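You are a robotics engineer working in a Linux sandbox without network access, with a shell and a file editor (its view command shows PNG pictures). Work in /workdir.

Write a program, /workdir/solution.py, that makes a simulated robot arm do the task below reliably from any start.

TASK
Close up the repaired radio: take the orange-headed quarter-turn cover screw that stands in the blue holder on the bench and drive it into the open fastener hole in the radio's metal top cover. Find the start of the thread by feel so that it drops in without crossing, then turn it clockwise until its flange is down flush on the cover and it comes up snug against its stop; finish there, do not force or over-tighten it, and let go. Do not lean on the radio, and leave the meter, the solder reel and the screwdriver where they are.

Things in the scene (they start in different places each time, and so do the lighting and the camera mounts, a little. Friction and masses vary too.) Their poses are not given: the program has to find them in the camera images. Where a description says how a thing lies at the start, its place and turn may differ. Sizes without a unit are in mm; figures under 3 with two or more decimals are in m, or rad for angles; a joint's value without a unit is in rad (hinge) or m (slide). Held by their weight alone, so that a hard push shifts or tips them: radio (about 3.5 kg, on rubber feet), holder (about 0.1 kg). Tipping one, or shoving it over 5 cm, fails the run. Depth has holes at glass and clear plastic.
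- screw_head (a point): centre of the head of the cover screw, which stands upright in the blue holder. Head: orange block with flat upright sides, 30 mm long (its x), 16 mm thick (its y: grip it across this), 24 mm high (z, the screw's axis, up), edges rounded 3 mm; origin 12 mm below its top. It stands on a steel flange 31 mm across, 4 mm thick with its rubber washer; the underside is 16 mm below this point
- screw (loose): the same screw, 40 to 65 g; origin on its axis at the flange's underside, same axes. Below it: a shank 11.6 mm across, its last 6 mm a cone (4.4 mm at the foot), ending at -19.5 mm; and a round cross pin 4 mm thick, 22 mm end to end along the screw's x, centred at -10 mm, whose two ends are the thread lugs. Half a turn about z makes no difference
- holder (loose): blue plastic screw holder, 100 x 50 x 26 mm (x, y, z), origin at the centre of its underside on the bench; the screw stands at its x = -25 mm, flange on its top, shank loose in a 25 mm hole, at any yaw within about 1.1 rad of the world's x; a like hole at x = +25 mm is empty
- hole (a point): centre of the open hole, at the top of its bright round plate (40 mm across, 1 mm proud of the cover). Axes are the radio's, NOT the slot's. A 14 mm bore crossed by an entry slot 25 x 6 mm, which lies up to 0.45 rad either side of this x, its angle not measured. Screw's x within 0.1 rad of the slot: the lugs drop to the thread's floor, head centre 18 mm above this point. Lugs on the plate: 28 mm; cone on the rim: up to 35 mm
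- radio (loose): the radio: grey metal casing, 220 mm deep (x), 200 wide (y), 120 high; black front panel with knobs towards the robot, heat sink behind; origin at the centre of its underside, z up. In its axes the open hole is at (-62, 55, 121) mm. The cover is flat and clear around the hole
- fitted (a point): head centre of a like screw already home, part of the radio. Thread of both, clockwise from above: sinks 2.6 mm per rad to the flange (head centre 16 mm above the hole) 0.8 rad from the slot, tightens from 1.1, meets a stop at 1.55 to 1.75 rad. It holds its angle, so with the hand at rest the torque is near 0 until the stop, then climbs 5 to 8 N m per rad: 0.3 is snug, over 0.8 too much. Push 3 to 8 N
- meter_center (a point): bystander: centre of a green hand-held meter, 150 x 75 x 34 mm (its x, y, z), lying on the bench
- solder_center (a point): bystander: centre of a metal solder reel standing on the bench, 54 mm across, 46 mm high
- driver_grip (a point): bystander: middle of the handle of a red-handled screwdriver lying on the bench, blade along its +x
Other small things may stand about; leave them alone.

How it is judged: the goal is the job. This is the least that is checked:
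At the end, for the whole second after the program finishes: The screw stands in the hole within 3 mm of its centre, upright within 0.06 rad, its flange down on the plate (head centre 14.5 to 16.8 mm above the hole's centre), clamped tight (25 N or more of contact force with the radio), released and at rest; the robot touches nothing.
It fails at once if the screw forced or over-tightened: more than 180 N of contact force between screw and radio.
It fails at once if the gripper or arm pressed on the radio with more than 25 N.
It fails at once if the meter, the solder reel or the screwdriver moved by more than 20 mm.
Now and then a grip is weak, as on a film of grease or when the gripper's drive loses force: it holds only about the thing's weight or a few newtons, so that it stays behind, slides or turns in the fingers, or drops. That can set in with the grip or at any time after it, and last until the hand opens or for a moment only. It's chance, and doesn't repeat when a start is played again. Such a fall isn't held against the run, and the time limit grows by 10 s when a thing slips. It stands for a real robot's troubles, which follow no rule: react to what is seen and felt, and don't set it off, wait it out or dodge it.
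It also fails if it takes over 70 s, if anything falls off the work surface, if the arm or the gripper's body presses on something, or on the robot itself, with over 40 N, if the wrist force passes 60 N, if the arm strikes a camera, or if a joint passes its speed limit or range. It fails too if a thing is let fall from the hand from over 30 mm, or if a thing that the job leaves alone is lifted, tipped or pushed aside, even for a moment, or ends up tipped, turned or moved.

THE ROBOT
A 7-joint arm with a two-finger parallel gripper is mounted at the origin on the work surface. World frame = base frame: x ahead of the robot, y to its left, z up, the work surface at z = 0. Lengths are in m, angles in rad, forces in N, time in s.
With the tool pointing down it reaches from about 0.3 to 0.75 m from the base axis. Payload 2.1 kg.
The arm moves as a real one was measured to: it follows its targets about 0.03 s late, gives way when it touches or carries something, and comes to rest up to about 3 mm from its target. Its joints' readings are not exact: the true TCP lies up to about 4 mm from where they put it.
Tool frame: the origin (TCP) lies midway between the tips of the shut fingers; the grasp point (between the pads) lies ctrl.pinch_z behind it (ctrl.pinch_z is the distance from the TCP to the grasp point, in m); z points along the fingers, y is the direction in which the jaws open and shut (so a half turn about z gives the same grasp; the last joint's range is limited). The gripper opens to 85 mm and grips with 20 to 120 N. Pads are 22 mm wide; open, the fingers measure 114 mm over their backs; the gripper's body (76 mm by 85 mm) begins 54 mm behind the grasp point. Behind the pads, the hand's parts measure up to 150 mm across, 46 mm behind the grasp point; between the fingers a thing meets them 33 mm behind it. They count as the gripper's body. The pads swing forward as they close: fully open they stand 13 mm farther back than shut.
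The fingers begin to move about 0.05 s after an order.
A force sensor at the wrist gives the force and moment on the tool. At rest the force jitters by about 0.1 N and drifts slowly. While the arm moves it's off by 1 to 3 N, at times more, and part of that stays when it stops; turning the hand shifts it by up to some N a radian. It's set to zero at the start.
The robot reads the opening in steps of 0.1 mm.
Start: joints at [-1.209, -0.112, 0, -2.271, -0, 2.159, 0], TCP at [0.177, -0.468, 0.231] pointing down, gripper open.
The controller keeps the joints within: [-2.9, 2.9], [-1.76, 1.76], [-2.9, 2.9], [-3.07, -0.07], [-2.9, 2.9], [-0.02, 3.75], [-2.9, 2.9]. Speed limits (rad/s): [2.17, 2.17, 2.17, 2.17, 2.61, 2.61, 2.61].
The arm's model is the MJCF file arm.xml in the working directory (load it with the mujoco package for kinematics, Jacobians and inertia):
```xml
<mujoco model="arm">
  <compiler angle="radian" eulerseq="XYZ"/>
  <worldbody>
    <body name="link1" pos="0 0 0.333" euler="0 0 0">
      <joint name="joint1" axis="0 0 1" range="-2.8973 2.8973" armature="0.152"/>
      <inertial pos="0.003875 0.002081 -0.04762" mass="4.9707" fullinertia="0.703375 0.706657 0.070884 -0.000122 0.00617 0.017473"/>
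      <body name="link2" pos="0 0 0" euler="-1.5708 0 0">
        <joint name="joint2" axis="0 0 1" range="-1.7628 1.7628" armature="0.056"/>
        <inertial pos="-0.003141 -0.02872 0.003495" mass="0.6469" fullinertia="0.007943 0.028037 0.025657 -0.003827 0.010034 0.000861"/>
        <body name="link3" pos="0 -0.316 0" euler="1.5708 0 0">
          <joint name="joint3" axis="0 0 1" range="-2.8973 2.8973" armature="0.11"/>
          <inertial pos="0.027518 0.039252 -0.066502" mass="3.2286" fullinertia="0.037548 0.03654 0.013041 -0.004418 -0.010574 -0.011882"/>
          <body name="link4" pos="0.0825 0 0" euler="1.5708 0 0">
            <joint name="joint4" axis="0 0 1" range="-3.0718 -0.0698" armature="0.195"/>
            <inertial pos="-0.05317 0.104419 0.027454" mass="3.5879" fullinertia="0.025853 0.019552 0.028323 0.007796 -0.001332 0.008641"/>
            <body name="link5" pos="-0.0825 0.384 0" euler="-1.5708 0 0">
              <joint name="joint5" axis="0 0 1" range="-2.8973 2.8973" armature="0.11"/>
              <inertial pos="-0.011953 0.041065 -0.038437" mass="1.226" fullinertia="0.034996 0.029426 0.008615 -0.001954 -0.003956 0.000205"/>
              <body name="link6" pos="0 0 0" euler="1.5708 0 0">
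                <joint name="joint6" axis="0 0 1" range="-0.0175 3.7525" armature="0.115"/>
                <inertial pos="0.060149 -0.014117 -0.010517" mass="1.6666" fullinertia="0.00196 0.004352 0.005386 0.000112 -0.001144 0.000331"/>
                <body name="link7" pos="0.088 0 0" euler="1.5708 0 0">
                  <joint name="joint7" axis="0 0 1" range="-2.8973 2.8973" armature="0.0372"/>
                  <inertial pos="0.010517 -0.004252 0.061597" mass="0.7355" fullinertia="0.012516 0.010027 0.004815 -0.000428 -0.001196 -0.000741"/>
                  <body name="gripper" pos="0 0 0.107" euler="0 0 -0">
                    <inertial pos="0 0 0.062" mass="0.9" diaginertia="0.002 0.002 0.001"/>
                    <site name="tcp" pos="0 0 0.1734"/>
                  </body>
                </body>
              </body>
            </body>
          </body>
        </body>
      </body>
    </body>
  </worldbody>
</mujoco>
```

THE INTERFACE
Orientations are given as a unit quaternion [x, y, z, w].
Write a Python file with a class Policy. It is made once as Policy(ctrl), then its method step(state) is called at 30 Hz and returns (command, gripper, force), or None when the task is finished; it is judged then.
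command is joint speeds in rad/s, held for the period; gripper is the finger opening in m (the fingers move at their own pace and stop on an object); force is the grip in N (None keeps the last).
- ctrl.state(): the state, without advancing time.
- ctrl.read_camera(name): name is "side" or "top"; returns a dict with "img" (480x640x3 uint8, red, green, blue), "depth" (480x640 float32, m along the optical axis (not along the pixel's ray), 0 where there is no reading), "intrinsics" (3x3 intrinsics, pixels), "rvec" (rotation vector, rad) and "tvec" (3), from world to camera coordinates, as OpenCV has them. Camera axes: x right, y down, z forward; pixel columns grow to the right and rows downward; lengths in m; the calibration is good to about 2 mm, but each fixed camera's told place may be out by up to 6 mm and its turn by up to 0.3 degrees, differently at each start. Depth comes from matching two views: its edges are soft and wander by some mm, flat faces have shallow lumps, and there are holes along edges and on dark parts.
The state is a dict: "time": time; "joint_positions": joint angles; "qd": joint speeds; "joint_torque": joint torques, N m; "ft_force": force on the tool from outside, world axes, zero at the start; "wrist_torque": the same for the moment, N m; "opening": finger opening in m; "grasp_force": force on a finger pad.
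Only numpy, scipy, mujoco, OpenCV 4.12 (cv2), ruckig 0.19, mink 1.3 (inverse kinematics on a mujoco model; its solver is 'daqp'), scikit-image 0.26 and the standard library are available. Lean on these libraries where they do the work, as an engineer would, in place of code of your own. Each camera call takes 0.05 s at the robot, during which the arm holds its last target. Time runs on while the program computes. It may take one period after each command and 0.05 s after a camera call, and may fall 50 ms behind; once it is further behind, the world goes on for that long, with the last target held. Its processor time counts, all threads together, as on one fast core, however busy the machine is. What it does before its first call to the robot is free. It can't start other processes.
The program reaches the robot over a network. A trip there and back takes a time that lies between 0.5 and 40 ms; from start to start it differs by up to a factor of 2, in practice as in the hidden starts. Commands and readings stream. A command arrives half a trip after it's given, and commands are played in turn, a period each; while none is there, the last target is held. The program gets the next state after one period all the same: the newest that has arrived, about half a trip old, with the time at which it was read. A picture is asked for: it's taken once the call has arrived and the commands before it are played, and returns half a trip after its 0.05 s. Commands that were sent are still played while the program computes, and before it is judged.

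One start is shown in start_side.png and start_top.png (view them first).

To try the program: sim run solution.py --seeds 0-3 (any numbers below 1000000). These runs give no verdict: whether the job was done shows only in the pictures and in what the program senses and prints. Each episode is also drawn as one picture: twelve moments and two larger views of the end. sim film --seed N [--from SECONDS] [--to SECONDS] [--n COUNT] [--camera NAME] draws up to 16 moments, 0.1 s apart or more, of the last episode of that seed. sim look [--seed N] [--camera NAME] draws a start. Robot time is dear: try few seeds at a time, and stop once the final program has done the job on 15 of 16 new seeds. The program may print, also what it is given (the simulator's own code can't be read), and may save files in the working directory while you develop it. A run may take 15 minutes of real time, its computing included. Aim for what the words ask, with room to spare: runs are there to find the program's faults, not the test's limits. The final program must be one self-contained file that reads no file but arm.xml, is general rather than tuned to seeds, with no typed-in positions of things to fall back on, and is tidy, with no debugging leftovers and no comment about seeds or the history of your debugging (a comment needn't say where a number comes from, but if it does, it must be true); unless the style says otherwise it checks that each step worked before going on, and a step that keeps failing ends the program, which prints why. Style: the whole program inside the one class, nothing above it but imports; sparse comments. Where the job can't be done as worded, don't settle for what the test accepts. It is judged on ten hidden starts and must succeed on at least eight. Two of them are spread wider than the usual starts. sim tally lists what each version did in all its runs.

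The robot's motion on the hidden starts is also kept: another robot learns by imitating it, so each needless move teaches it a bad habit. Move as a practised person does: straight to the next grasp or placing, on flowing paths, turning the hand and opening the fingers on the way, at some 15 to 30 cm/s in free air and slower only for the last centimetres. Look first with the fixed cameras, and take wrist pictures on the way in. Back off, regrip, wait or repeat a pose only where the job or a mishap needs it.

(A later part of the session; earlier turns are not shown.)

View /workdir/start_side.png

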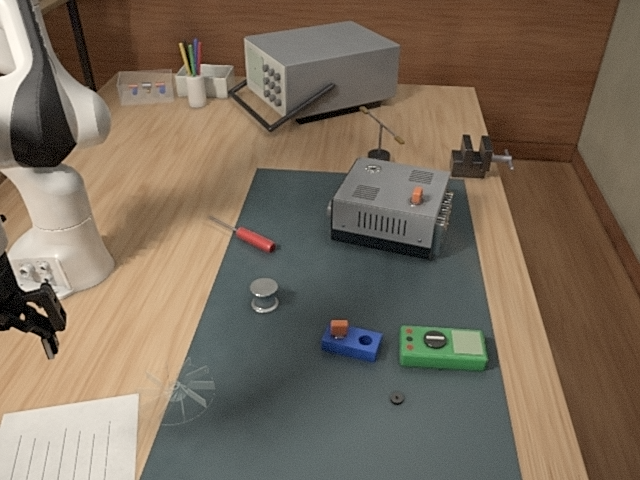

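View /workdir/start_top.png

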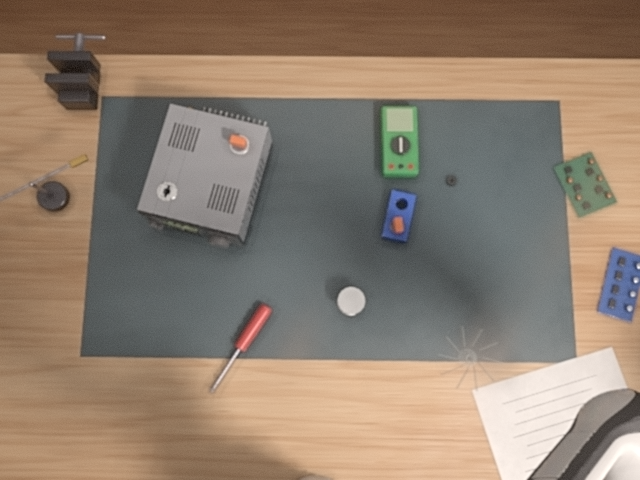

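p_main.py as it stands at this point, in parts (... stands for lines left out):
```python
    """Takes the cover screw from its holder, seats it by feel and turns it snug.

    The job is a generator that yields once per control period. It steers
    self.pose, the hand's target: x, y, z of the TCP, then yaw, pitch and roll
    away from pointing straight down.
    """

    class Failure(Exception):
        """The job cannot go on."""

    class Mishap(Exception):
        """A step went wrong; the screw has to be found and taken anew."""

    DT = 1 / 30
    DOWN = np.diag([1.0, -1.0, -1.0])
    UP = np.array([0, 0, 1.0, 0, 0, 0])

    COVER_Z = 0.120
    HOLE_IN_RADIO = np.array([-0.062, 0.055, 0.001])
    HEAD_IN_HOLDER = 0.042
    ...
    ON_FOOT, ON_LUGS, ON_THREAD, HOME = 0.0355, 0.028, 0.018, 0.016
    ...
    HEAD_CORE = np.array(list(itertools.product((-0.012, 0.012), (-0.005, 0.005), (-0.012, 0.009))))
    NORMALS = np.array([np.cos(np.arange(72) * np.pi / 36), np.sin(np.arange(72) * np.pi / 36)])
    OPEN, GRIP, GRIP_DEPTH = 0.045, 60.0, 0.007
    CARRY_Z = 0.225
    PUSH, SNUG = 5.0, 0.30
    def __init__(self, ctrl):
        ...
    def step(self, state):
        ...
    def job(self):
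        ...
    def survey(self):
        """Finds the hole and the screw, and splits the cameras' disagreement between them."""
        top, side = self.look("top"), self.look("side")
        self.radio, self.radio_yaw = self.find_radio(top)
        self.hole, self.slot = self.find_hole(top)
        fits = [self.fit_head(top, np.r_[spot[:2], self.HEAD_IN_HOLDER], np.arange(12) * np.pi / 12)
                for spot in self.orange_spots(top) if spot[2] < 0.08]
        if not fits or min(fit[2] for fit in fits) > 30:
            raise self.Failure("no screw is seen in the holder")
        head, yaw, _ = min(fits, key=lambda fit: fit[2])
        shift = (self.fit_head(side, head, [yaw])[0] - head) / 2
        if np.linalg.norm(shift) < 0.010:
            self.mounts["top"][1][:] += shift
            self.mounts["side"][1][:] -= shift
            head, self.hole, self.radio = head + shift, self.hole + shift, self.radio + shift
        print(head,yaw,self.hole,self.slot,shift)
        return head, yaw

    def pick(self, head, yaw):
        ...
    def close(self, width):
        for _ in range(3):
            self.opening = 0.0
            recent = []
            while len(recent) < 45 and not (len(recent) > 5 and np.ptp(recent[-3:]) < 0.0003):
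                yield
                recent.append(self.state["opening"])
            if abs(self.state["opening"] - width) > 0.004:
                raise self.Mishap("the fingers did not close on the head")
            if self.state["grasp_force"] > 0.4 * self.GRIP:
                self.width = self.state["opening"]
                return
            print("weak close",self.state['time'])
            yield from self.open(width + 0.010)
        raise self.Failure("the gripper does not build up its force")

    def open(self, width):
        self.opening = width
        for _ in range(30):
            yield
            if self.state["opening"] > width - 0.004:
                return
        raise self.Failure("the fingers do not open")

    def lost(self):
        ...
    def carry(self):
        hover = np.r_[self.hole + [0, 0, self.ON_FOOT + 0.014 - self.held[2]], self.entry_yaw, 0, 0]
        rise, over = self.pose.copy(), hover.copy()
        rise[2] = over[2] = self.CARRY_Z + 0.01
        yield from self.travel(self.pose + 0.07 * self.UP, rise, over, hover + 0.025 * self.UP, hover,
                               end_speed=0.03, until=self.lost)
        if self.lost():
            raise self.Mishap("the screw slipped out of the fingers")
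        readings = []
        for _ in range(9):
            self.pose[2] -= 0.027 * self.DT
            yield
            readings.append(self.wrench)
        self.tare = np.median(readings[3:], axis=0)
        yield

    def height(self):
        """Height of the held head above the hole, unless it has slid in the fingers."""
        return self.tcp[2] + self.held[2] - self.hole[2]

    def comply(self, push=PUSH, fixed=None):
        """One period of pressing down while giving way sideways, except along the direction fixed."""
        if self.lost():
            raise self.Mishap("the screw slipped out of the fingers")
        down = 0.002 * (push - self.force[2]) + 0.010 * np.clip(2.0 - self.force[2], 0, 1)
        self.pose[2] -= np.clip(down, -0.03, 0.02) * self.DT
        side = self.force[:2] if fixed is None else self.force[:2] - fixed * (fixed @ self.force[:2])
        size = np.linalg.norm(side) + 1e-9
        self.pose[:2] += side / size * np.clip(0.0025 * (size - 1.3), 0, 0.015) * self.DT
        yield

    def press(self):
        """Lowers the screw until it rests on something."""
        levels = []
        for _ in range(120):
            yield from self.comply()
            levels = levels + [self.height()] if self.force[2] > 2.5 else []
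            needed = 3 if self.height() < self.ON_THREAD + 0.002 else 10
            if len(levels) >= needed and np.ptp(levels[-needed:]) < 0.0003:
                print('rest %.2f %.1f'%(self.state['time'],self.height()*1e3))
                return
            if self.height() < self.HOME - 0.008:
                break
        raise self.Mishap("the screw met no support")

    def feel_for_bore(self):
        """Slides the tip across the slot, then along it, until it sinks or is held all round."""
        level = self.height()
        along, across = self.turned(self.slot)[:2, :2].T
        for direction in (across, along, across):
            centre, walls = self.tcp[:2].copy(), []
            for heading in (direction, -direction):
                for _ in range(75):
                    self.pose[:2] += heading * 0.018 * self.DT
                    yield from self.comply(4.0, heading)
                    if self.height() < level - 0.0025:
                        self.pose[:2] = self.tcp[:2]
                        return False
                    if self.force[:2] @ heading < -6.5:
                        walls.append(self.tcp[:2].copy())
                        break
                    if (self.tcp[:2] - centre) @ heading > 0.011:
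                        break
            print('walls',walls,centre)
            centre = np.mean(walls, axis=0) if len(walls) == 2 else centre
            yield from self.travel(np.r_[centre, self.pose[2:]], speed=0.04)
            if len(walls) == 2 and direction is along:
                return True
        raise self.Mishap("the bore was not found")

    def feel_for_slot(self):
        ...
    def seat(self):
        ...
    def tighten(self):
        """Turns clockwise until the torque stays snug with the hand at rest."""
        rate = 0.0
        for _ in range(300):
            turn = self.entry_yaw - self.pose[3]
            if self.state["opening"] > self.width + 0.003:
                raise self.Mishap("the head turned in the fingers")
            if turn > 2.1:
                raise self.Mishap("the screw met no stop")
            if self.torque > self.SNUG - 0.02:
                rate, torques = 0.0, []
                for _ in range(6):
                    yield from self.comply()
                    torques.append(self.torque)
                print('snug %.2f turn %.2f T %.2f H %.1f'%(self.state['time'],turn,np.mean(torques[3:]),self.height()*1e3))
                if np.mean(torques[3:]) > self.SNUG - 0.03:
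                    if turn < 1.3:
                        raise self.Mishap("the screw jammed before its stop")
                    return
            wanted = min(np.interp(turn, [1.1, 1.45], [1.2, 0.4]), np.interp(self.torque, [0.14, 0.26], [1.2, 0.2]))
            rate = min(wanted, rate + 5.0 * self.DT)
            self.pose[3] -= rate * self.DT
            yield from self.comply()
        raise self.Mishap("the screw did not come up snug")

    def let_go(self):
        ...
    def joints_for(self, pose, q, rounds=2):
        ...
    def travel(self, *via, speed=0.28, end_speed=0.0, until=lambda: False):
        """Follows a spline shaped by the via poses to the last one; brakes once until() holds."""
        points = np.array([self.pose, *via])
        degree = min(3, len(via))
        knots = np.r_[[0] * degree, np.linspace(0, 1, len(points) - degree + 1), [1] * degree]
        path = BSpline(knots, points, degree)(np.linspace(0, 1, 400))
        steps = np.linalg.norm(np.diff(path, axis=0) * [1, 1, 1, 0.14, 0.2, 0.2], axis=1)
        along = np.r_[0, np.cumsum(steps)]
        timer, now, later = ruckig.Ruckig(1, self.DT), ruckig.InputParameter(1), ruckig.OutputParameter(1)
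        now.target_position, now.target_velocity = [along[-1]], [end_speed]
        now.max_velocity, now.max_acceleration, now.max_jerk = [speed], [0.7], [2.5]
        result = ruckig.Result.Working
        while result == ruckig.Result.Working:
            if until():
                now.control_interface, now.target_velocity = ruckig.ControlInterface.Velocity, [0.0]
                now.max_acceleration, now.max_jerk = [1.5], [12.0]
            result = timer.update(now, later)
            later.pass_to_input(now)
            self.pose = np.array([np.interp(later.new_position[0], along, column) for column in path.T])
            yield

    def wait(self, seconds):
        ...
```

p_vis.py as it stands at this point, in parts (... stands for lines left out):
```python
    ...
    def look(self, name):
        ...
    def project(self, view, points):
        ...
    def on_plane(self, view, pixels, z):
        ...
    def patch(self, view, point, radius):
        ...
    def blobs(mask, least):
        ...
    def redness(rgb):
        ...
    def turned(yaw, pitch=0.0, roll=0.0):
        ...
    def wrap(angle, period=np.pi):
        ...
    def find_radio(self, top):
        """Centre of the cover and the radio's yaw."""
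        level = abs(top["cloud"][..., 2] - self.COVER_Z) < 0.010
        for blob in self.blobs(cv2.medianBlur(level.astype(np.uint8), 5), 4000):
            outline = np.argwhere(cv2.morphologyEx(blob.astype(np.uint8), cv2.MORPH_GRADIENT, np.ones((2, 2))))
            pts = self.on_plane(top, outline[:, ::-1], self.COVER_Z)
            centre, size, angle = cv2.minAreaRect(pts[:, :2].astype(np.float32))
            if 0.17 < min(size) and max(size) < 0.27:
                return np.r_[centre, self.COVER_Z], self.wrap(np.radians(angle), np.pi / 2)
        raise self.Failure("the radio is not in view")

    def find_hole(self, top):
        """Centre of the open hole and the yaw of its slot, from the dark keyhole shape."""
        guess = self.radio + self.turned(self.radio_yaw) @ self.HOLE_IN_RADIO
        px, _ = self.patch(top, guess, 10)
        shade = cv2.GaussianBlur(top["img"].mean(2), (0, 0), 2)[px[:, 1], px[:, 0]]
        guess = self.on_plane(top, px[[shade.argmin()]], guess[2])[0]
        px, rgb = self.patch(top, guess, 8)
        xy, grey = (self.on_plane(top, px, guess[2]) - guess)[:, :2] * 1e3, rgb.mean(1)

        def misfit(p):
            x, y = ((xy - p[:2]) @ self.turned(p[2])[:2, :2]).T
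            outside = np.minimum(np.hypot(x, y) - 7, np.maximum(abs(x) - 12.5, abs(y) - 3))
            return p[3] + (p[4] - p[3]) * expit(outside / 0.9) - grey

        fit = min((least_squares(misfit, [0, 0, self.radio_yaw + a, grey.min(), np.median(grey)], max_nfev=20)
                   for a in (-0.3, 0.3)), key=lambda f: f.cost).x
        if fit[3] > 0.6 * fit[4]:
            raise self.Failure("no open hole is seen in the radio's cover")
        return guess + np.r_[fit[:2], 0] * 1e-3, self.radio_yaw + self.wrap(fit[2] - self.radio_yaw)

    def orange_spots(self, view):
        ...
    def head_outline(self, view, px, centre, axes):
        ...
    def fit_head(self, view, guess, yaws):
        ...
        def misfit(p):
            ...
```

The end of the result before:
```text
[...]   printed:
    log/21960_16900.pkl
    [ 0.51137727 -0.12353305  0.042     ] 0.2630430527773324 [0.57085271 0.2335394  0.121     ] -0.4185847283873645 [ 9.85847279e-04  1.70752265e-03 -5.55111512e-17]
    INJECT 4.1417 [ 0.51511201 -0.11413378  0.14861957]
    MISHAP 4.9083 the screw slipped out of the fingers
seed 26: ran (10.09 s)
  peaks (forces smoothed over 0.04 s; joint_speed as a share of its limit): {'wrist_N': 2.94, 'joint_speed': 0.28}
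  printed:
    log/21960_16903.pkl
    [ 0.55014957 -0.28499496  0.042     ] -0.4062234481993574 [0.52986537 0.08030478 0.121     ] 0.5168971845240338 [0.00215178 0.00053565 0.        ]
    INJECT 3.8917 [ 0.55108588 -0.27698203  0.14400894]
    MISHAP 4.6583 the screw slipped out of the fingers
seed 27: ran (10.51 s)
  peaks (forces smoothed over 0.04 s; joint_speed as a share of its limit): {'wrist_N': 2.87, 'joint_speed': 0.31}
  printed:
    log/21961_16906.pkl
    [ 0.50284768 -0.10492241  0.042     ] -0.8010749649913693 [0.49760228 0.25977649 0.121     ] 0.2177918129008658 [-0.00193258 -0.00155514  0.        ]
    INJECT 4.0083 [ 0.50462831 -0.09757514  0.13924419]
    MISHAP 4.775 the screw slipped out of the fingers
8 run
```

```bash
cd /workdir; cat > v4.py <<'E'
import pickle,sys,numpy as np,cv2
cols=[];full=[]
for f in sys.argv[1:]:
    d=pickle.load(open(f,'rb'));t0=d['F'][0][2];t=[c for n,i,c in d['F'] if n=='top'][-1];s=[c for n,i,c in d['F'] if n=='side'][-1]
    red=lambda I:(I[...,0].astype('f4')-I[...,1])/(I[...,0].astype('f4')+I[...,1]+10)
    D=cv2.GaussianBlur(red(t['img'])-red(t0['img']),(0,0),3);v,u=np.unravel_index(D.argmax(),D.shape)
    R,o=d['mounts']['top'];p=o+(np.linalg.inv(t['intrinsics'])@[u,v,1]*np.median(t['depth'][v-2:v+3,u-2:u+3]))@R;print(p)
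    col=[]
    for n,c in(('top',t),('side',s)):
        R,o=d['mounts'][n];x=c['intrinsics']@(R@(p-o));u,v=(x[:2]/x[2]).round().astype(int)
        col.append(cv2.resize(cv2.getRectSubPix(c['img'],(60,60),(float(u),float(v)))[...,::-1],None,fx=4,fy=4,interpolation=cv2.INTER_NEAREST))
    col.append(cv2.resize(t['img'][...,::-1],(240,180)))
    cols.append(np.vstack(col))
cv2.imwrite('pics/a.png',np.hstack(cols))
E
python v4.py log/219*
```

View /workdir/pics/a.png

```text
[0.46637096 0.05362807 0.02096252]
[ 0.35144794 -0.23551942  0.0169311 ]
[0.51670242 0.03869496 0.02018577]
[ 4.30547917e-02 -5.22528984e-01 -2.33554190e-04]
[ 0.60590971 -0.0951888   0.02846847]
[0.53118309 0.01702741 0.01697364]
[ 0.55190198 -0.14863974  0.02034929]
[ 0.46606067 -0.0451284   0.02354376]
```

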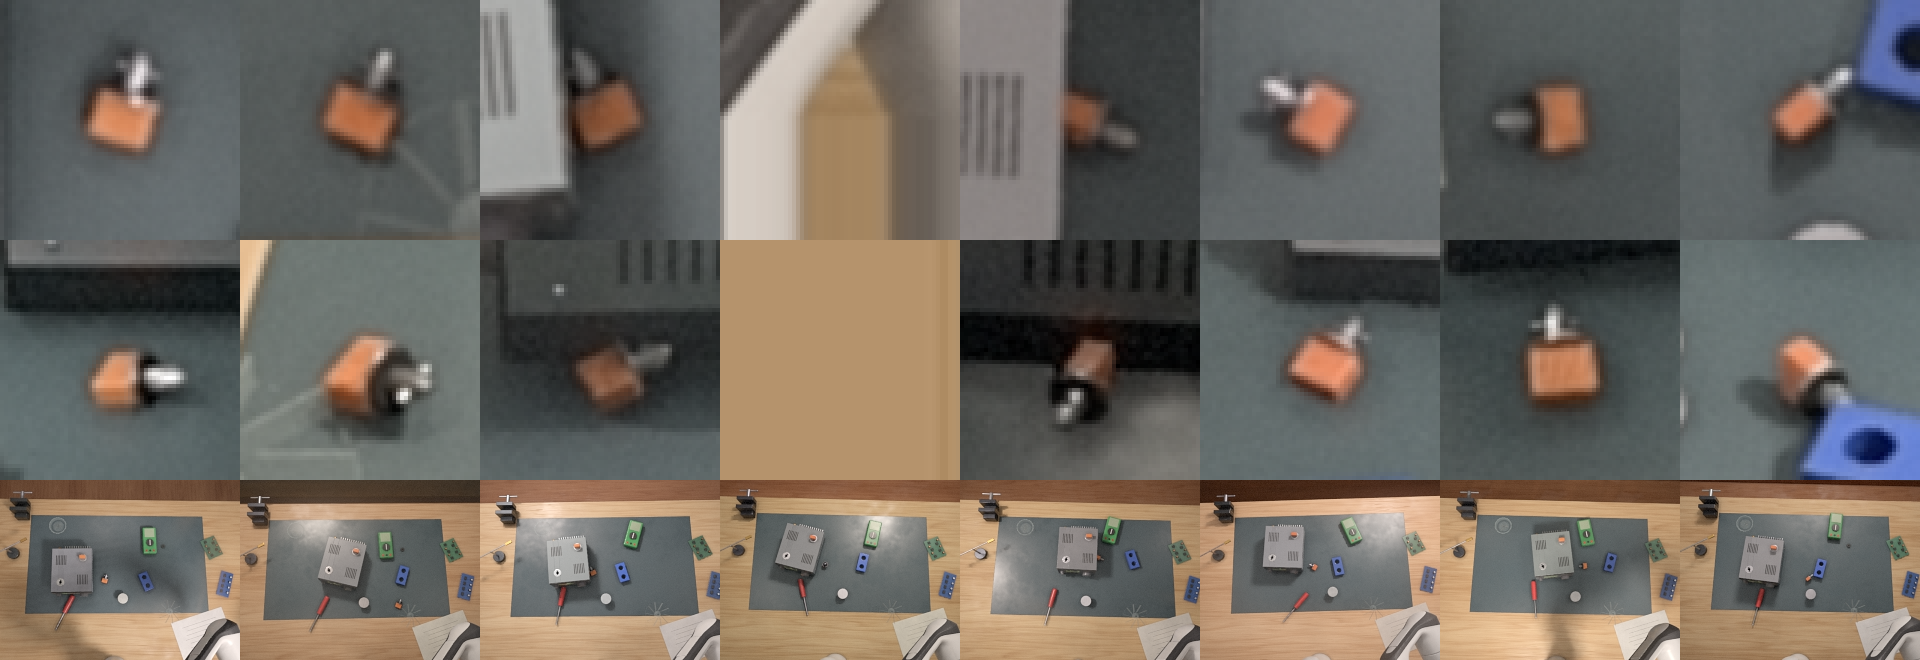

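```bash
cd /workdir; cat > solution.py <<'E'
import itertools

import cv2
import mink
import mujoco
import numpy as np
import ruckig
from scipy.interpolate import BSpline
from scipy.optimize import least_squares
from scipy.spatial.transform import Rotation
from scipy.special import expit


class Policy:
    """Takes the cover screw from its holder, seats it by feel and turns it snug.

    The job is a generator that yields once per control period. It steers self.pose, the
    hand's target: x, y, z of the TCP, then yaw, pitch and roll from pointing straight down.
    """

    class Failure(Exception):
        """The job cannot go on."""

    class Mishap(Exception):
        """A step went wrong; the screw has to be found and taken anew."""

    DT = 1 / 30
    DOWN = np.diag([1.0, -1.0, -1.0])
    UP = np.array([0, 0, 1.0, 0, 0, 0])
    JOINT_SPEEDS = np.array([1.7, 1.7, 1.7, 1.7, 2.1, 2.1, 2.1])
    # The true TCP lies on average this much nearer the base than the joints put it.
    SAG = 0.0018

    COVER_Z = 0.120
    HOLE_IN_RADIO = np.array([-0.062, 0.055, 0.001])
    HEAD_IN_HOLDER = 0.042
    # Heights of the head's centre above the hole.
    ON_FOOT, ON_LUGS, ON_THREAD = 0.0355, 0.028, 0.018
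    # The head is this box grown by its 3 mm rounding, except at the flange.
    HEAD_CORE = np.array(list(itertools.product((-0.012, 0.012), (-0.005, 0.005), (-0.012, 0.009))))
    NORMALS = np.array([np.cos(np.arange(72) * np.pi / 36), np.sin(np.arange(72) * np.pi / 36)])
    # Ways to rest: tilt from upright, roll about the screw's axis, width to grip,
    # and heights of the head's centre and of its upper face above the support.
    UPRIGHT = dict(tilt=0.0, roll=0.0, width=0.016)
    ON_FACE = dict(tilt=1.89, roll=np.pi / 2, width=0.030, centre=0.011, upper=0.019)
    ON_END = dict(tilt=1.59, roll=0.0, width=0.016, centre=0.015, upper=0.026)
    # Boxes around the hand: half sizes along tool x and y, and their span behind the TCP.
    HAND_BOXES = ((0.014, 0.044, 0.0, 0.04), (0.022, 0.068, 0.04, 0.07), (0.044, 0.068, 0.07, 0.15),
                  (0.09, 0.065, 0.15, 0.34))

    GRIP, GRIP_DEPTH, JAW_ROOM = 60.0, 0.007, 0.028
    CARRY_Z = 0.235
    PUSH, SNUG = 5.0, 0.30

    def __init__(self, ctrl):
        self.ctrl = ctrl
        model = mujoco.MjModel.from_xml_path("arm.xml")
        model.jnt_range[:] += [0.025, -0.025]
        self.arm = mink.Configuration(model)
        self.limits = [mink.ConfigurationLimit(model)]
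        self.hand_task = mink.FrameTask("tcp", "site", position_cost=1.0, orientation_cost=0.3)
        self.elbow_task = mink.PostureTask(model, cost=[0, 0, 0.005, 0, 0, 0, 0])
        self.elbow_task.set_target(np.zeros(7))
        self.mounts, self.first_views = {}, {}
        self.q = self.pose = None
        self.opening = 0.085
        self.tare = np.zeros(4)
        self.program = self.job()

    def step(self, state):
        self.state = state
        self.arm.update(np.array(state["joint_positions"]))
        hand = self.arm.get_transform_frame_to_world("tcp", "site")
        self.tcp, self.axes = hand.translation() - self.sag(hand.translation()), hand.rotation().as_matrix()
        self.wrench = np.r_[state["ft_force"], state["wrist_torque"][2]]
        self.force, self.torque = (self.wrench - self.tare)[:3], (self.wrench - self.tare)[3]
        if self.q is None:
            self.q = np.array(state["joint_positions"])
            self.pose = np.r_[self.tcp, Rotation.from_matrix(self.axes @ self.DOWN).as_euler("ZYX")]
        try:
            next(self.program)
        except StopIteration:
            return None
        except self.Failure as failure:
            print("Stopped:", failure)
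            return None
        speed = (self.joints_for(self.pose, self.q) - self.q) / self.DT
        speed /= max(1.0, (abs(speed) / self.JOINT_SPEEDS).max())
        self.q = self.q + speed * self.DT
        return speed, self.opening, self.GRIP

    # ---- the job ----

    def job(self):
        self.out_of_view = self.pose.copy()
        head, yaw, rest = self.survey()
        for attempt in range(4):
            try:
                if attempt:
                    head, yaw, rest = yield from self.find_again()
                if rest is not self.UPRIGHT:
                    yield from self.stand_in_hole(head, yaw, rest)
                    head, yaw = self.hole + [0, 0, self.ON_THREAD], self.slot
                yield from self.pick(head, yaw)
                if not self.in_hole(head):
                    yield from self.carry()
                yield from self.seat()
                yield from self.tighten()
                yield from self.let_go()
                return
            except self.Mishap as mishap:
                print("Mishap:", mishap)
                yield from self.let_go()
        raise self.Failure("the screw could not be driven home in four tries")

    def in_hole(self, head):
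        return np.linalg.norm((head - self.hole)[:2]) < 0.012

    def pick(self, head, yaw):
        """Grips the upright screw, with the hand turned so that the last joint has room for the thread."""
        # The last joint stands at about the bearing less the hand's yaw.
        middle = self.bearing(self.hole) + np.pi / 2 - 1.0
        self.entry = np.array([middle + self.wrap(self.slot - middle), 0, 0])
        if self.in_hole(head):
            yaw = self.entry[0] - 0.8 + self.wrap(yaw - self.entry[0] + 0.8)
        else:
            options = [a for a in yaw + np.pi * np.arange(-2, 3) if abs(self.bearing(head) - a) < 2.7]
            yaw = min(options, key=lambda a: abs(a - self.pose[3]) + 1.1 * abs(a - self.entry[0]))
        self.last_stand = head
        yield from self.grasp(np.r_[head - [0, 0, self.GRIP_DEPTH], yaw, 0, 0], head, self.UPRIGHT["width"])

    def grasp(self, pose, head, width):
        self.opening = width + self.JAW_ROOM
        yield from self.travel(*self.way_in(self.pose, pose))
        yield from self.close(width)
        self.held = (head - self.tcp) @ self.axes * [1, 0, 1]

    def close(self, width):
        for _ in range(3):
            self.opening, gaps = 0.0, []
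            while len(gaps) < 45 and not (len(gaps) > 5 and np.ptp(gaps[-3:]) < 0.0003):
                yield
                gaps.append(self.state["opening"])
            if abs(gaps[-1] - width) > 0.005:
                raise self.Mishap("the fingers did not close on the head")
            if self.state["grasp_force"] > 0.4 * self.GRIP:
                self.width = gaps[-1]
                return
            print("The grip is weak: gripping again")
            yield from self.open(width + 0.010)
        raise self.Failure("the gripper does not build up its force")

    def open(self, width):
        """Opens the fingers while taking the load off the arm."""
        self.opening = width
        unload = (self.tcp - self.pose[:3]) / 3
        for tick in range(30):
            if tick < 3:
                self.pose[:3] += unload
            elif self.state["opening"] > width - 0.005:
                return
            yield
        raise self.Failure("the fingers do not open")

    def let_go(self):
        if self.opening == 0 and self.state["opening"] > 0.008:
            yield from self.open(min(self.state["opening"] + 0.018, 0.085))
        self.opening = max(self.opening, 0.044)
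        if self.pose[2] < 0.19:
            yield from self.travel(self.backed_off(self.pose, 0.06))

    def lost(self):
        return self.state["opening"] < 0.008

    def check_held(self):
        if self.lost():
            raise self.Mishap("the screw slipped out of the fingers")

    def hover_pose(self, angles, held):
        head = self.hole + [0, 0, self.ON_FOOT + 0.014]
        return np.r_[head - self.turned(*angles) @ self.DOWN @ held, angles]

    def carry(self):
        """Brings the screw over the hole, and zeroes the wrist sensor on the last stretch down."""
        route = self.way_over(self.pose, self.hover_pose(self.entry, self.held))
        yield from self.travel(*route, end_speed=0.03, until=self.lost)
        readings = []
        for _ in range(9):
            self.check_held()
            self.pose[2] -= 0.027 * self.DT
            yield
            readings.append(self.wrench)
        self.tare = np.median(readings[3:], axis=0)

    # ---- by feel ----

    def height(self):
        """Height of the held head above the hole, unless it has slid in the fingers."""
        return (self.tcp + self.axes @ self.held - self.hole)[2]

    def comply(self, push=PUSH, heading=np.zeros(2)):
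        """One period of pressing down while giving way sideways, except along heading."""
        self.check_held()
        down = 0.002 * (push - self.force[2]) + 0.010 * np.clip(2.0 - self.force[2], 0, 1)
        self.pose[2] -= np.clip(down, -0.03, 0.022) * self.DT
        side = self.force[:2] - heading * (heading @ self.force[:2])
        size = np.linalg.norm(side) + 1e-9
        self.pose[:2] += side / size * np.clip(0.0025 * (size - 1.3), 0, 0.015) * self.DT
        yield

    def press(self):
        """Lowers the screw until it rests on something."""
        levels = []
        for _ in range(150):
            yield from self.comply()
            levels = levels + [self.height()] if self.force[2] > 2.5 else []
            needed = 3 if self.height() < self.ON_THREAD + 0.002 else 8
            if len(levels) >= needed and np.ptp(levels[-needed:]) < 0.0003:
                return
            if self.height() < self.ON_THREAD - 0.010:
                break
        raise self.Mishap("the screw met no support")

    def slide_to(self, goal, level):
        """Drags the tip towards goal; tells whether it "sank", met a "wall" or stayed "free"."""
        heading = goal - self.tcp[:2]
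        heading /= np.linalg.norm(heading) + 1e-9
        for _ in range(90):
            if self.height() < level - 0.0016:
                self.pose[:2] -= heading * 0.0015
                return "sank"
            if self.force[:2] @ heading < -6.5:
                return "wall"
            if (goal - self.tcp[:2]) @ heading < 0.001:
                break
            self.pose[:2] += heading * 0.02 * self.DT
            yield from self.comply(4.0, heading)
        return "free"

    def feel_for_bore(self):
        """Sweeps the tip until it sinks. True if it turns out to be held in the bore already."""
        level, start = self.height(), self.tcp[:2].copy()
        along, across = self.turned(self.slot)[:2, :2].T
        lanes = [(across, 0.0), (along, 0.0), (across, 0.015), (across, -0.015)]
        if level < self.ON_FOOT - 0.0015:
            lanes.insert(0, (along, 0.0))  # the cone has caught the slot, which leads to the bore
        for direction, offset in lanes:
            middle, reach = start + offset * along, 0.011 * direction
            walls = 0
            for goal in (middle + reach, middle - reach):
                outcome = yield from self.slide_to(goal, level)
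                if outcome == "sank":
                    return False
                walls += outcome == "wall"
            if walls == 2 and direction is along:
                return True
            if not offset and (yield from self.slide_to(start, level)) == "sank":
                return False
        raise self.Mishap("the bore was not found")

    def feel_for_slot(self):
        """Turns the lugs to and fro, backwards first; tells whether they "sank", met a "wall" or stayed "free"."""
        level = self.height()
        for offset in (0.2, -0.25, 0.45, -0.5, 0.0):
            goal = self.entry[0] + offset
            while abs(goal - self.pose[3]) > 1e-6:
                turn = np.clip(goal - self.pose[3], -0.45 * self.DT, 0.45 * self.DT)
                self.pose[3] += turn
                yield from self.comply()
                sank = self.height() < level - 0.0016
                if sank or self.torque * np.sign(turn) < -0.15:
                    self.pose[3] -= 3 * turn
                    self.entry[0] = self.pose[3]
                    return "sank" if sank else "wall"
        return "free"

    def seat(self):
        """Gets the lugs down to the thread's floor. Feel overrules height, as the screw may have slid."""
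        in_bore, lugs = False, None
        for _ in range(8):
            yield from self.press()
            if self.height() < self.ON_THREAD + 0.003 or lugs == "wall":
                return
            if in_bore or (self.height() < self.ON_LUGS + 0.002 and lugs != "free"):
                lugs = yield from self.feel_for_slot()
                if in_bore and lugs == "free":
                    break
            else:
                in_bore, lugs = (yield from self.feel_for_bore()), None
        raise self.Mishap("the lugs did not drop into the slot")

    def tighten(self):
        """Turns clockwise until the torque stays snug with the hand at rest."""
        rate = 0.0
        for _ in range(300):
            turn = self.entry[0] - self.pose[3]
            if turn > 2.15:
                raise self.Mishap("the screw met no stop")
            if self.state["opening"] > self.width + 0.003:
                rate = 0.0
                yield from self.regrip()
            elif self.torque > self.SNUG:
                rate, torques = 0.0, []
                for _ in range(6):
                    yield from self.comply()
                    torques.append(self.torque)
                if np.mean(torques[3:]) > self.SNUG - 0.05:
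                    if turn < 1.3:
                        raise self.Mishap("the screw jammed before its stop")
                    print(f"Snug at {np.mean(torques[3:]):.2f} N m after {turn:.2f} rad")
                    return
            wanted = min(np.interp(turn, [1.1, 1.45], [1.2, 0.4]), np.interp(self.torque, [0.14, 0.26], [1.2, 0.2]))
            rate = min(wanted, rate + 5.0 * self.DT)
            self.pose[3] -= rate * self.DT
            yield from self.comply()
        raise self.Mishap("the screw did not come up snug")

    def regrip(self):
        """The head has pried the fingers apart: opens, turns back to match it and grips again."""
        print("The head turned in the fingers: gripping again")
        lag = (self.state["opening"] - self.width) / 0.022 + 0.05
        yield from self.open(0.030)
        yield from self.travel(self.pose + [0, 0, 0, lag, 0, 0])
        yield from self.close(self.UPRIGHT["width"])

    # ---- after a slip ----

    def find_again(self):
        """Looks from the side where the screw last stood, and failing that clears the view from above."""
        side = self.look("side")
        for place, heights in ((self.last_stand, [self.last_stand[2]]),
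                               (self.hole, self.hole[2] + np.array([self.ON_THREAD, self.ON_LUGS]))):
            fits = [self.fit_head(side, np.r_[place[:2], z], self.UPRIGHT) for z in heights]
            head, yaw, cost = min(fits, key=lambda fit: np.linalg.norm((fit[0] - place)[:2]))
            if cost < 25 and np.linalg.norm((head - place)[:2]) < 0.008:
                return head, yaw, self.UPRIGHT
        yield from self.travel(np.r_[self.pose[:2], self.CARRY_Z + 0.02, self.pose[3:]], self.out_of_view)
        top, side = self.look("top"), self.look("side")
        head, yaw, rest = self.find_loose_screw(top, side)
        self.obstacles = self.find_obstacles((top, side), head, yaw)
        return head, yaw, rest

    def stand_in_hole(self, head, yaw, rest):
        """Takes a lying screw with the hand leaning one way, and seats it with the hand leaning the other."""
        plan = self.plan_standing(head, yaw, rest)
        if plan is None:
            pose, target, new_head, new_yaw, plan = self.plan_moving(head, yaw, rest)
            yield from self.grasp(pose, head, rest["width"])
            yield from self.travel(*self.way_over(self.pose, target), until=self.lost)
            self.check_held()
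            yield from self.let_go()
            head = new_head
        pose, self.entry = plan
        yield from self.grasp(pose, head, rest["width"])
        yield from self.carry()
        yield from self.seat()
        yield from self.let_go()

    def lying_grasps(self, head, yaw, rest, lean):
        """Clear hand poses around a lying screw, leaning towards its head's top; with the sign of their pitch."""
        z = head[2] - rest["centre"] + 0.005 + 0.011 * abs(np.sin(lean))
        tcp = np.r_[head[:2] + 0.003 * self.turned(yaw)[:2, 0], z]
        for half_turns in range(-3, 4):
            sign = (-1.0) ** half_turns
            pose = np.r_[tcp, yaw + half_turns * np.pi, sign * lean, 0]
            if abs(self.bearing(head) - pose[3]) < 2.7 and self.is_clear(pose):
                yield pose, sign

    def plan_standing(self, head, yaw, rest):
        """The grasp and the hand's angles at the hole that take the least joint travel, or None."""
        plans = []
        for pose, sign in self.lying_grasps(head, yaw, rest, rest["tilt"] / 2 - 0.08):
            held = (head - pose[:3]) @ self.turned(*pose[3:]) @ self.DOWN
            for entry_yaw in self.slot + rest["roll"] + np.pi * np.arange(-2, 2):
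                angles = np.array([entry_yaw, pose[4] - sign * rest["tilt"], 0])
                hover = self.hover_pose(angles, held)
                if abs(self.bearing(hover) - entry_yaw) < 2.7 and self.is_clear(hover - 0.025 * self.UP):
                    effort = self.effort([self.way_in(self.pose, pose), self.way_over(pose, hover)])
                    plans.append((effort, pose, angles))
        best = min(plans, key=lambda plan: plan[0], default=[np.inf])
        return best[1:] if np.isfinite(best[0]) else None

    def plan_moving(self, head, yaw, rest):
        """Finds a grasp for a badly placed screw, and the nearest free place from which it can be stood up."""
        grasps = [pose for lean in (0.0, 0.3, -0.3, 0.6, -0.6) for pose, _ in self.lying_grasps(head, yaw, rest, lean)]
        places = [np.r_[r * np.cos(a), r * np.sin(a), rest["centre"]]
                  for r in np.arange(0.40, 0.61, 0.05) for a in np.arange(-0.8, 0.81, 0.1)]
        places = [p for p in places if np.linalg.norm(self.obstacles[:, :2] - p[:2], axis=1).min() > 0.06]
        for place in sorted(places, key=lambda p: np.linalg.norm(p - head))[:12] if grasps else []:
            for new_yaw in self.bearing(place) + np.array([-np.pi / 2, np.pi / 2]):
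                plan = self.plan_standing(place, new_yaw, rest)
                for pose in grasps if plan else []:
                    turn = self.wrap(new_yaw - yaw, 2 * np.pi)
                    target = np.r_[place + self.turned(turn) @ (pose[:3] - head), pose[3:] + [turn, 0, 0]]
                    routes = [self.way_in(self.pose, pose), self.way_over(pose, target)]
                    if self.is_clear(target) and np.isfinite(self.effort(routes)):
                        return pose, target + 0.001 * self.UP, place, new_yaw, plan
        raise self.Failure("the fallen screw lies where the hand cannot take it")

    def is_clear(self, pose):
        for lift in (0.0, 0.05):
            x, y, z = ((self.obstacles - pose[:3] - [0, 0, lift]) @ self.turned(*pose[3:])).T
            for half_x, half_y, near, far in self.HAND_BOXES:
                if np.count_nonzero((abs(x) < half_x) & (abs(y) < half_y) & (z > near) & (z < far)) > 3:
                    return False
        return True

    def effort(self, routes):
        """Joint travel along the routes; infinite if the arm cannot follow them or folds its wrist too far."""
        q, start, total = self.q, self.pose, 0.0
        for via in routes:
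            for pose in self.spline(start, via, 16):
                q, before = self.joints_for(pose, q, 3), q
                total += abs(q - before).sum()
                missed = np.linalg.norm(self.hand_task.compute_error(self.arm)) > 0.006
                if missed or abs(q[6]) > 2.7 or q[5] < 1.0 or not -2.8 < q[3] < -0.7:
                    return np.inf
            start = via[-1]
        return total

    # ---- motion ----

    @staticmethod
    def turned(yaw, pitch=0.0, roll=0.0):
        return Rotation.from_euler("ZYX", [yaw, pitch, roll]).as_matrix()

    @staticmethod
    def wrap(angle, period=np.pi):
        return (angle + period / 2) % period - period / 2

    @staticmethod
    def bearing(point):
        return np.arctan2(point[1], point[0])

    def sag(self, point):
        return np.r_[self.SAG * point[:2] / np.linalg.norm(point[:2]), 0]

    def backed_off(self, pose, distance):
        return pose + np.r_[self.turned(*pose[3:])[:, 2] * distance, 0, 0, 0]

    def way_in(self, start, pose):
        """Via poses that end along the fingers."""
        near = self.backed_off(pose, 0.06)
        above = np.r_[near[:2], min(pose[2] + 0.14, self.CARRY_Z), pose[3:]]
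        if np.linalg.norm((start - pose)[:2]) < 0.02 and np.linalg.norm((start - pose)[3:]) < 0.5:
            return [self.backed_off(pose, 0.04), pose]
        if start[2] < 0.19 or pose[1] > start[1] and pose[2] < self.COVER_Z and abs(pose[4]) > 0:
            above[2] = self.CARRY_Z
            return [np.r_[start[:2], self.CARRY_Z, start[3:]], above, near, pose]
        return [above, near, pose]

    def way_over(self, start, pose):
        """Via poses that lift straight up, pass over the radio and come straight down."""
        rise, over = np.r_[start[:2], self.CARRY_Z, start[3:]], np.r_[pose[:2], self.CARRY_Z, pose[3:]]
        return [start + 0.35 * (rise - start), rise, over, pose + 0.33 * (over - pose), pose]

    def joints_for(self, pose, q, rounds=2):
        rotation = mink.SO3.from_matrix(self.turned(*pose[3:]) @ self.DOWN)
        self.hand_task.set_target(mink.SE3.from_rotation_and_translation(rotation, pose[:3] + self.sag(pose)))
        self.arm.update(q)
        for _ in range(rounds):
            move = mink.solve_ik(self.arm, [self.hand_task, self.elbow_task], 1.0, "daqp", 1e-4, limits=self.limits)
            self.arm.integrate_inplace(move, 1.0)
        return self.arm.q

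    @staticmethod
    def spline(start, via, count):
        degree = min(3, len(via))
        knots = np.r_[[0] * degree, np.linspace(0, 1, len(via) - degree + 2), [1] * degree]
        return BSpline(knots, np.array([start, *via]), degree)(np.linspace(0, 1, count))

    def travel(self, *via, end_speed=0.0, until=lambda: False):
        """Follows a spline shaped by the via poses to the last one; brakes once until() holds."""
        path = self.spline(self.pose, via, 400)
        steps = np.linalg.norm(np.diff(path, axis=0) * [1, 1, 1, 0.14, 0.25, 0.25], axis=1)
        along = np.r_[0, np.cumsum(steps)]
        timer, now, later = ruckig.Ruckig(1, self.DT), ruckig.InputParameter(1), ruckig.OutputParameter(1)
        now.target_position, now.target_velocity = [along[-1]], [end_speed]
        now.max_velocity, now.max_acceleration, now.max_jerk = [0.28], [0.7], [2.5]
        result = ruckig.Result.Working
        while result == ruckig.Result.Working:
            if until():
                now.control_interface, now.target_velocity = ruckig.ControlInterface.Velocity, [0.0]
                now.max_acceleration, now.max_jerk = [1.5], [12.0]
            result = timer.update(now, later)
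            later.pass_to_input(now)
            self.pose = np.array([np.interp(later.new_position[0], along, column) for column in path.T])
            yield

    # ---- vision ----

    def survey(self):
        """Finds the hole and the screw, and splits the cameras' disagreement between them."""
        top, side = self.look("top"), self.look("side")
        self.hole, self.slot = self.find_hole(top)
        fits = [self.fit_head(top, np.r_[spot[:2], self.HEAD_IN_HOLDER], self.UPRIGHT)
                for spot in self.orange_spots(top) if spot[2] < 0.08 and self.amid_blue(top, spot)]
        if not fits:
            raise self.Failure("no screw is seen in the holder")
        head, yaw, _ = min(fits, key=lambda fit: fit[2])
        other, _, cost = self.fit_head(side, head, self.UPRIGHT, [yaw])
        shift = (other - head) / 2
        if cost < 45 and np.linalg.norm(shift) < 0.009:
            self.mounts["top"][1][:] += shift
            self.mounts["side"][1][:] -= shift
            head, self.hole = head + shift, self.hole + shift
        self.fixed_spots = [s for s in self.orange_spots(top) if np.linalg.norm(s - head) > 0.03]
        return head, yaw, self.UPRIGHT

    def look(self, name):
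        """A picture with its point cloud and a map of how orange it is against the first picture's background."""
        frame = self.ctrl.read_camera(name)
        K, depth, img = np.asarray(frame["intrinsics"]), frame["depth"], frame["img"].astype(np.float32)
        v, u = np.mgrid[:depth.shape[0], :depth.shape[1]]
        local = np.dstack([(u - K[0, 2]) / K[0, 0] * depth, (v - K[1, 2]) / K[1, 1] * depth, depth])
        redness = (img[..., 0] - img[..., 1]) / (img[..., 0] + img[..., 1] + 10)
        view = {"name": name, "img": img, "K": K}
        if name not in self.mounts:
            self.mounts[name] = self.level(frame, local[::4, ::4][depth[::4, ::4] > 0])
            background = cv2.medianBlur(np.clip(redness * 255, 0, 255).astype(np.uint8), 35) / 255
            self.first_views[name] = view
            view["floor"] = background + 0.03
        R, eye = self.mounts[name]
        view["cloud"] = cv2.transform(local, np.c_[R.T, eye])
        view["cloud"][depth <= 0] = np.nan
        view["orange"] = np.clip((redness - self.first_views[name]["floor"]) / 0.14, 0, 1)
        return view

    @staticmethod
    def level(frame, local):
        """The camera's rotation and place, with tilt and height corrected so that the bench lies at z = 0."""
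        R = Rotation.from_rotvec(np.ravel(frame["rvec"])).as_matrix()
        eye = -R.T @ np.ravel(frame["tvec"])
        world = local @ R + eye
        pts = world[(abs(world[:, 2]) < 0.02) & (np.hypot(world[:, 0], world[:, 1]) < 0.9)] - eye
        A, keep = np.c_[pts[:, :2], np.ones(len(pts))], np.ones(len(pts), bool)
        for _ in range(5):
            plane = np.linalg.lstsq(A[keep], pts[keep, 2], rcond=None)[0]
            off = pts[:, 2] - A @ plane
            keep = abs(off) < 2.5 * off[keep].std()
        return R @ Rotation.from_rotvec([-plane[1], plane[0], 0]).as_matrix().T, np.r_[eye[:2], -plane[2]]

    def project(self, view, points):
        R, eye = self.mounts[view["name"]]
        p = (points - eye) @ R.T @ view["K"].T
        return p[..., :2] / p[..., 2:]

    def on_plane(self, view, pixels, z):
        R, eye = self.mounts[view["name"]]
        ray = np.c_[pixels, np.ones(len(pixels))] @ np.linalg.inv(view["K"]).T @ R
        return eye + ray * (z - eye[2]) / ray[:, 2:]

    def patch(self, view, point, radius):
        """Pixel coordinates around a point, and the index that reads them from a picture."""
        px = np.mgrid[-radius:radius + 1, -radius:radius + 1].reshape(2, -1).T
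        px = px[np.hypot(*px.T) <= radius] + np.round(self.project(view, point)).astype(int)
        px = np.clip(px, 0, np.array(view["img"].shape[1::-1]) - 1)
        return px, (px[:, 1], px[:, 0])

    @staticmethod
    def blobs(mask, least):
        count, labels, stats, _ = cv2.connectedComponentsWithStats(mask.astype(np.uint8))
        return [labels == i for i in sorted(range(1, count), key=lambda i: -stats[i, 4]) if stats[i, 4] >= least]

    def find_radio(self, top):
        """Centre of the cover and the radio's yaw."""
        level = abs(top["cloud"][..., 2] - self.COVER_Z) < 0.010
        for blob in self.blobs(cv2.medianBlur(level.astype(np.uint8), 5), 4000):
            pts = self.on_plane(top, np.argwhere(blob)[:, ::-1], self.COVER_Z)
            centre, size, angle = cv2.minAreaRect(pts[:, :2].astype(np.float32))
            if 0.17 < min(size) and max(size) < 0.27:
                return np.r_[centre, self.COVER_Z], self.wrap(np.radians(angle), np.pi / 2)
        raise self.Failure("the radio is not in view")

    def find_hole(self, top):
        """Centre of the open hole and the yaw of its slot, from the dark keyhole shape."""
        radio, radio_yaw = self.find_radio(top)
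        grey = top["img"].mean(2)
        guess = radio + self.turned(radio_yaw) @ self.HOLE_IN_RADIO
        px, index = self.patch(top, guess, 10)
        guess = self.on_plane(top, px[[cv2.GaussianBlur(grey, (0, 0), 2)[index].argmin()]], guess[2])[0]
        px, index = self.patch(top, guess, 8)
        mm, grey = (self.on_plane(top, px, guess[2]) - guess)[:, :2] * 1e3, grey[index]

        def misfit(p):
            x, y = ((mm - p[:2]) @ self.turned(p[2])[:2, :2]).T
            outside = np.minimum(np.hypot(x, y) - 7, np.maximum(abs(x) - 12.5, abs(y) - 3))
            return p[3] + (p[4] - p[3]) * expit(outside / 0.9) - grey

        fits = [least_squares(misfit, [0, 0, radio_yaw + a, grey.min(), np.median(grey)], max_nfev=20)
                for a in (-0.3, 0.3)]
        x, y, slot, dark, bright = min(fits, key=lambda fit: fit.cost).x
        if dark > 0.7 * bright:
            raise self.Failure("no open hole is seen in the radio's cover")
        return guess + [x * 1e-3, y * 1e-3, 0], radio_yaw + np.clip(self.wrap(slot - radio_yaw), -0.5, 0.5)

    def orange_spots(self, view):
        """A point on the upper face of each orange thing of about a head's size."""
        r, g, b = cv2.split(view["img"])
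        mask = (view["orange"] > 0.55) & (g - b > 0.2 * (r - g)) & (view["cloud"][..., 2] > 0.008)
        blobs = self.blobs(cv2.morphologyEx(mask.astype(np.uint8), cv2.MORPH_OPEN, np.ones((3, 3))), 40)
        return [np.median(view["cloud"][blob], 0) for blob in blobs if blob.sum() < 450]

    def amid_blue(self, view, point):
        r, _, b = view["img"][self.patch(view, point, 18)[1]].T
        return np.mean(b > 1.2 * r + 10) > 0.15

    def fit_head(self, view, guess, rest, yaws=np.arange(12) * np.pi / 12):
        """Fits the outline of a head at a known height: its centre, its yaw and the misfit."""
        px, index = self.patch(view, guess, 20)
        orange, bounds = view["orange"][index], px @ self.NORMALS
        near = np.linalg.norm(px - self.project(view, guess), axis=1) < 16
        guess = self.on_plane(view, [np.average(px, 0, orange * near + 1e-9)], guess[2])[0]
        core = self.HEAD_CORE @ (self.turned(0, rest["tilt"]) @ self.turned(rest["roll"])).T
        rounding = 0.003 * view["K"][0, 0] / np.linalg.norm(guess - self.mounts[view["name"]][1])

        def misfit(p):
            corners = self.project(view, guess + np.r_[p[:2], 0] * 1e-3 + core @ self.turned(p[2]).T)
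            outside = (bounds - (corners @ self.NORMALS).max(0)).max(1) - rounding
            return expit(-outside / 0.5) - orange

        yaw = min(yaws, key=lambda a: np.square(misfit([0, 0, a])).sum())
        fit = least_squares(misfit, [0, 0, yaw], x_scale=[1, 1, 0.1], ftol=1e-3, max_nfev=12)
        return guess + np.r_[fit.x[:2], 0] * 1e-3, fit.x[2], fit.cost

    def find_loose_screw(self, top, side):
        """Centre, yaw and way of resting of the screw, wherever it has come down."""
        found = []
        for spot in self.orange_spots(top):
            if any(np.linalg.norm(spot - fixed) < 0.018 for fixed in self.fixed_spots):
                continue
            if self.in_hole(spot):
                z = min(self.hole[2] + self.ON_THREAD, self.hole[2] + self.ON_LUGS, key=lambda h: abs(h + 0.008 - spot[2]))
                found.append((*self.fit_head(top, np.r_[spot[:2], z], self.UPRIGHT), self.UPRIGHT))
            elif abs(spot[2] - self.HEAD_IN_HOLDER - 0.008) < 0.010:
                found.append((*self.fit_head(top, np.r_[spot[:2], self.HEAD_IN_HOLDER], self.UPRIGHT), self.UPRIGHT))
            for rest, support in itertools.product((self.ON_FACE, self.ON_END), (0.0, self.COVER_Z)):
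                if abs(spot[2] - support - rest["upper"]) < 0.012:
                    for quarter in np.arange(4) * np.pi / 2:
                        guess = np.r_[spot[:2], support + rest["centre"]]
                        head, yaw, cost = self.fit_head(top, guess, rest, quarter + np.arange(4) * np.pi / 8)
                        found.append((head, yaw, cost + 25 * self.shank_missing(top, side, head, yaw, rest), rest))
        head, yaw, cost, rest = min(found, key=lambda fit: fit[2], default=(None, None, np.inf, None))
        if cost > 40:
            raise self.Failure("the screw is not seen standing or lying on its side")
        return head, self.wrap(yaw, 2 * np.pi), rest

    def shank_missing(self, top, side, head, yaw, rest):
        """How little the pictures have changed where the shank would be, from 0 to 1."""
        signs = []
        for distance in (0.021, 0.026, 0.031):
            point = head - distance * self.turned(yaw, rest["tilt"])[:, 2]
            for view in (top, side):
                index, first = self.patch(view, point, 1)[1], self.first_views[view["name"]]
                change = abs(view["img"][index] - first["img"][index]).mean() / 35
                signs.append(min(change, 1) * (1 - view["orange"][index].mean()))
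            index = self.patch(top, point, 2)[1]
            rise = np.nan_to_num(top["cloud"][index][:, 2] - self.first_views["top"]["cloud"][index][:, 2])
            signs.append(np.clip(rise.mean() / 0.010, 0, 1))
        return 1 - np.mean(signs)

    def find_obstacles(self, views, head, yaw):
        """Points on the things about, the screw left out; wide holes in the depth count as glass."""
        points = np.vstack([view["cloud"][::2, ::2].reshape(-1, 3) for view in views])
        unseen = cv2.morphologyEx(np.isnan(views[0]["cloud"][..., 2]).astype(np.uint8), cv2.MORPH_OPEN, np.ones((5, 5)))
        points = np.vstack([points, self.on_plane(views[0], np.argwhere(unseen)[::2, ::-1], 0.02)])
        points = points[(points[:, 2] > 0.012) & (points[:, 2] < 0.2) & (np.hypot(*points[:, :2].T) < 1.0)]
        x, y, z = ((points - head) @ self.turned(yaw)).T
        return points[(x < -0.045) | (x > 0.024) | (abs(y) > 0.024) | (z > 0.03) | (z < -0.02) | self.on_support(head, z)]
E
python - <<'E'
s=open('/workdir/solution.py').read()
s=s.replace("        return points[(x < -0.045) | (x > 0.024) | (abs(y) > 0.024) | (z > 0.03) | (z < -0.02) | self.on_support(head, z)]","""        screw = (x > -0.045) & (x < 0.024) & (abs(y) < 0.024) & (z < 0.03)
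        support = (z < 0) & (np.hypot(x, y) < 0.06)
        return points[~screw & ~support]""")
open('/workdir/solution.py','w').write(s)
E
cat > t2.py <<'E'
import pickle,glob,time,sys,numpy as np
from solution import Policy
np.set_printoptions(precision=3,suppress=True,linewidth=170)
class C:
    def read_camera(s,n): 
        L=[c for m,i,c in d['F'] if m==n];return L[k]
for f in sys.argv[1:]:
    d=pickle.load(open(f,'rb'));k=0
    p=Policy(C());t=time.process_time();p.step(d['L'][0]);print(f,'%.2f'%(time.process_time()-t),p.hole,p.slot,p.last_stand)
    k=-1;t=time.process_time()
    try:
        top,side=p.look('top'),p.look('side');h,y,r=p.find_loose_screw(top,side);print('  ',h,y,r['width'],p.shank_missing(top,side,h,y,r),'%.2f'%(time.process_time()-t))
        p.obstacles=p.find_obstacles((top,side),h,y)
        pl=p.plan_standing(h,y,r);print('   direct',pl,'%.2f'%(time.process_time()-t))
        if pl is None: print('   move',p.plan_moving(h,y,r))
    except p.Failure as e: print('  F',e)
    print('   %.2f'%(time.process_time()-t))
E
OMP_NUM_THREADS=1 python t2.py log/219*
```

```text
log/21947_16097.pkl 0.09 [0.448 0.269 0.121] -0.1781232231908526 [ 0.439 -0.184  0.042]
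   [0.466 0.055 0.011] 2.729172433787384 0.03 0.0 0.10
   direct None 0.11
  F the fallen screw lies where the hand cannot take it
   0.14
log/21947_16098.pkl 0.09 [0.532 0.126 0.121] 0.1550808154301042 [ 0.492 -0.259  0.042]
   [ 0.351 -0.236  0.011] 2.7448506437295865 0.03 0.1769295884131905 0.10
   direct None 0.11
   move (array([ 0.348, -0.235,  0.005, -0.397, -0.   ,  0.   ]), array([ 0.393, -0.218,  0.006,  1.071,  0.   ,  0.   ]), array([ 0.395, -0.216,  0.011]), np.float64(-2.0707963267948966), (array([ 0.393, -0.218,  0.013, -2.071,  0.865,  0.   ]), array([-1.416, -1.025,  0.   ])))
   0.18
log/21947_16099.pkl 0.08 [0.503 0.21  0.121] 0.07728440853262486 [ 0.494 -0.128  0.042]
   [0.518 0.036 0.011] -2.7504870314197856 0.03 0.03031417587990526 0.10
   direct None 0.10
  F the fallen screw lies where the hand cannot take it
   0.13
log/21947_16101.pkl 0.08 [0.57  0.264 0.121] -0.6403099719680589 [ 0.538 -0.137  0.042]
  F the screw is not seen standing or lying on its side
   0.04
log/21959_16808.pkl 0.08 [0.571 0.078 0.121] -0.3361204421032844 [ 0.579 -0.292  0.042]
   [ 0.608 -0.097  0.015] 3.125523135735266 0.016 0.821051612531722 0.10
   direct None 0.11
  F the fallen screw lies where the hand cannot take it
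   0.14
log/21960_16900.pkl 0.08 [0.571 0.234 0.121] -0.4185847294446008 [ 0.511 -0.124  0.042]
   [0.531 0.016 0.011] -2.3950537369710316 0.03 0.14296827956837754 0.12
   direct None 0.12
   move (array([ 0.529,  0.014,  0.008, -2.395,  0.3  ,  0.   ]), array([ 0.5  , -0.003,  0.009, -1.571,  0.3  ,  0.   ]), array([ 0.5  , -0.   ,  0.011]), np.float64(-1.5707963267948968), (array([ 0.5  , -0.003,  0.013,  1.571, -0.865,  0.   ]), array([-1.989,  1.025,  0.   ])))
   0.20
log/21960_16903.pkl 0.09 [0.53  0.08  0.121] 0.5168971842505288 [ 0.55  -0.285  0.042]
   [ 0.554 -0.151  0.011] -1.5563420806370125 0.03 0.2802483352074172 0.09
   direct (array([ 0.554, -0.154,  0.013, -1.556,  0.865,  0.   ]), array([-1.054, -1.025,  0.   ])) 0.14
   0.14
log/21961_16906.pkl 0.08 [0.498 0.26  0.121] 0.21779181362604905 [ 0.503 -0.105  0.042]
   [ 0.468 -0.045  0.011] 2.448620921039999 0.03 0.03284596086673708 0.10
   direct None 0.10
   move (array([ 0.465, -0.043,  0.005, -0.693, -0.   ,  0.   ]), array([ 0.55 , -0.003,  0.006,  1.571,  0.   ,  0.   ]), array([ 0.55 , -0.   ,  0.011]), np.float64(-1.5707963267948968), (array([ 0.55 , -0.003,  0.013, -1.571,  0.865,  0.   ]), array([-1.353, -1.025,  0.   ])))
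   0.19
```

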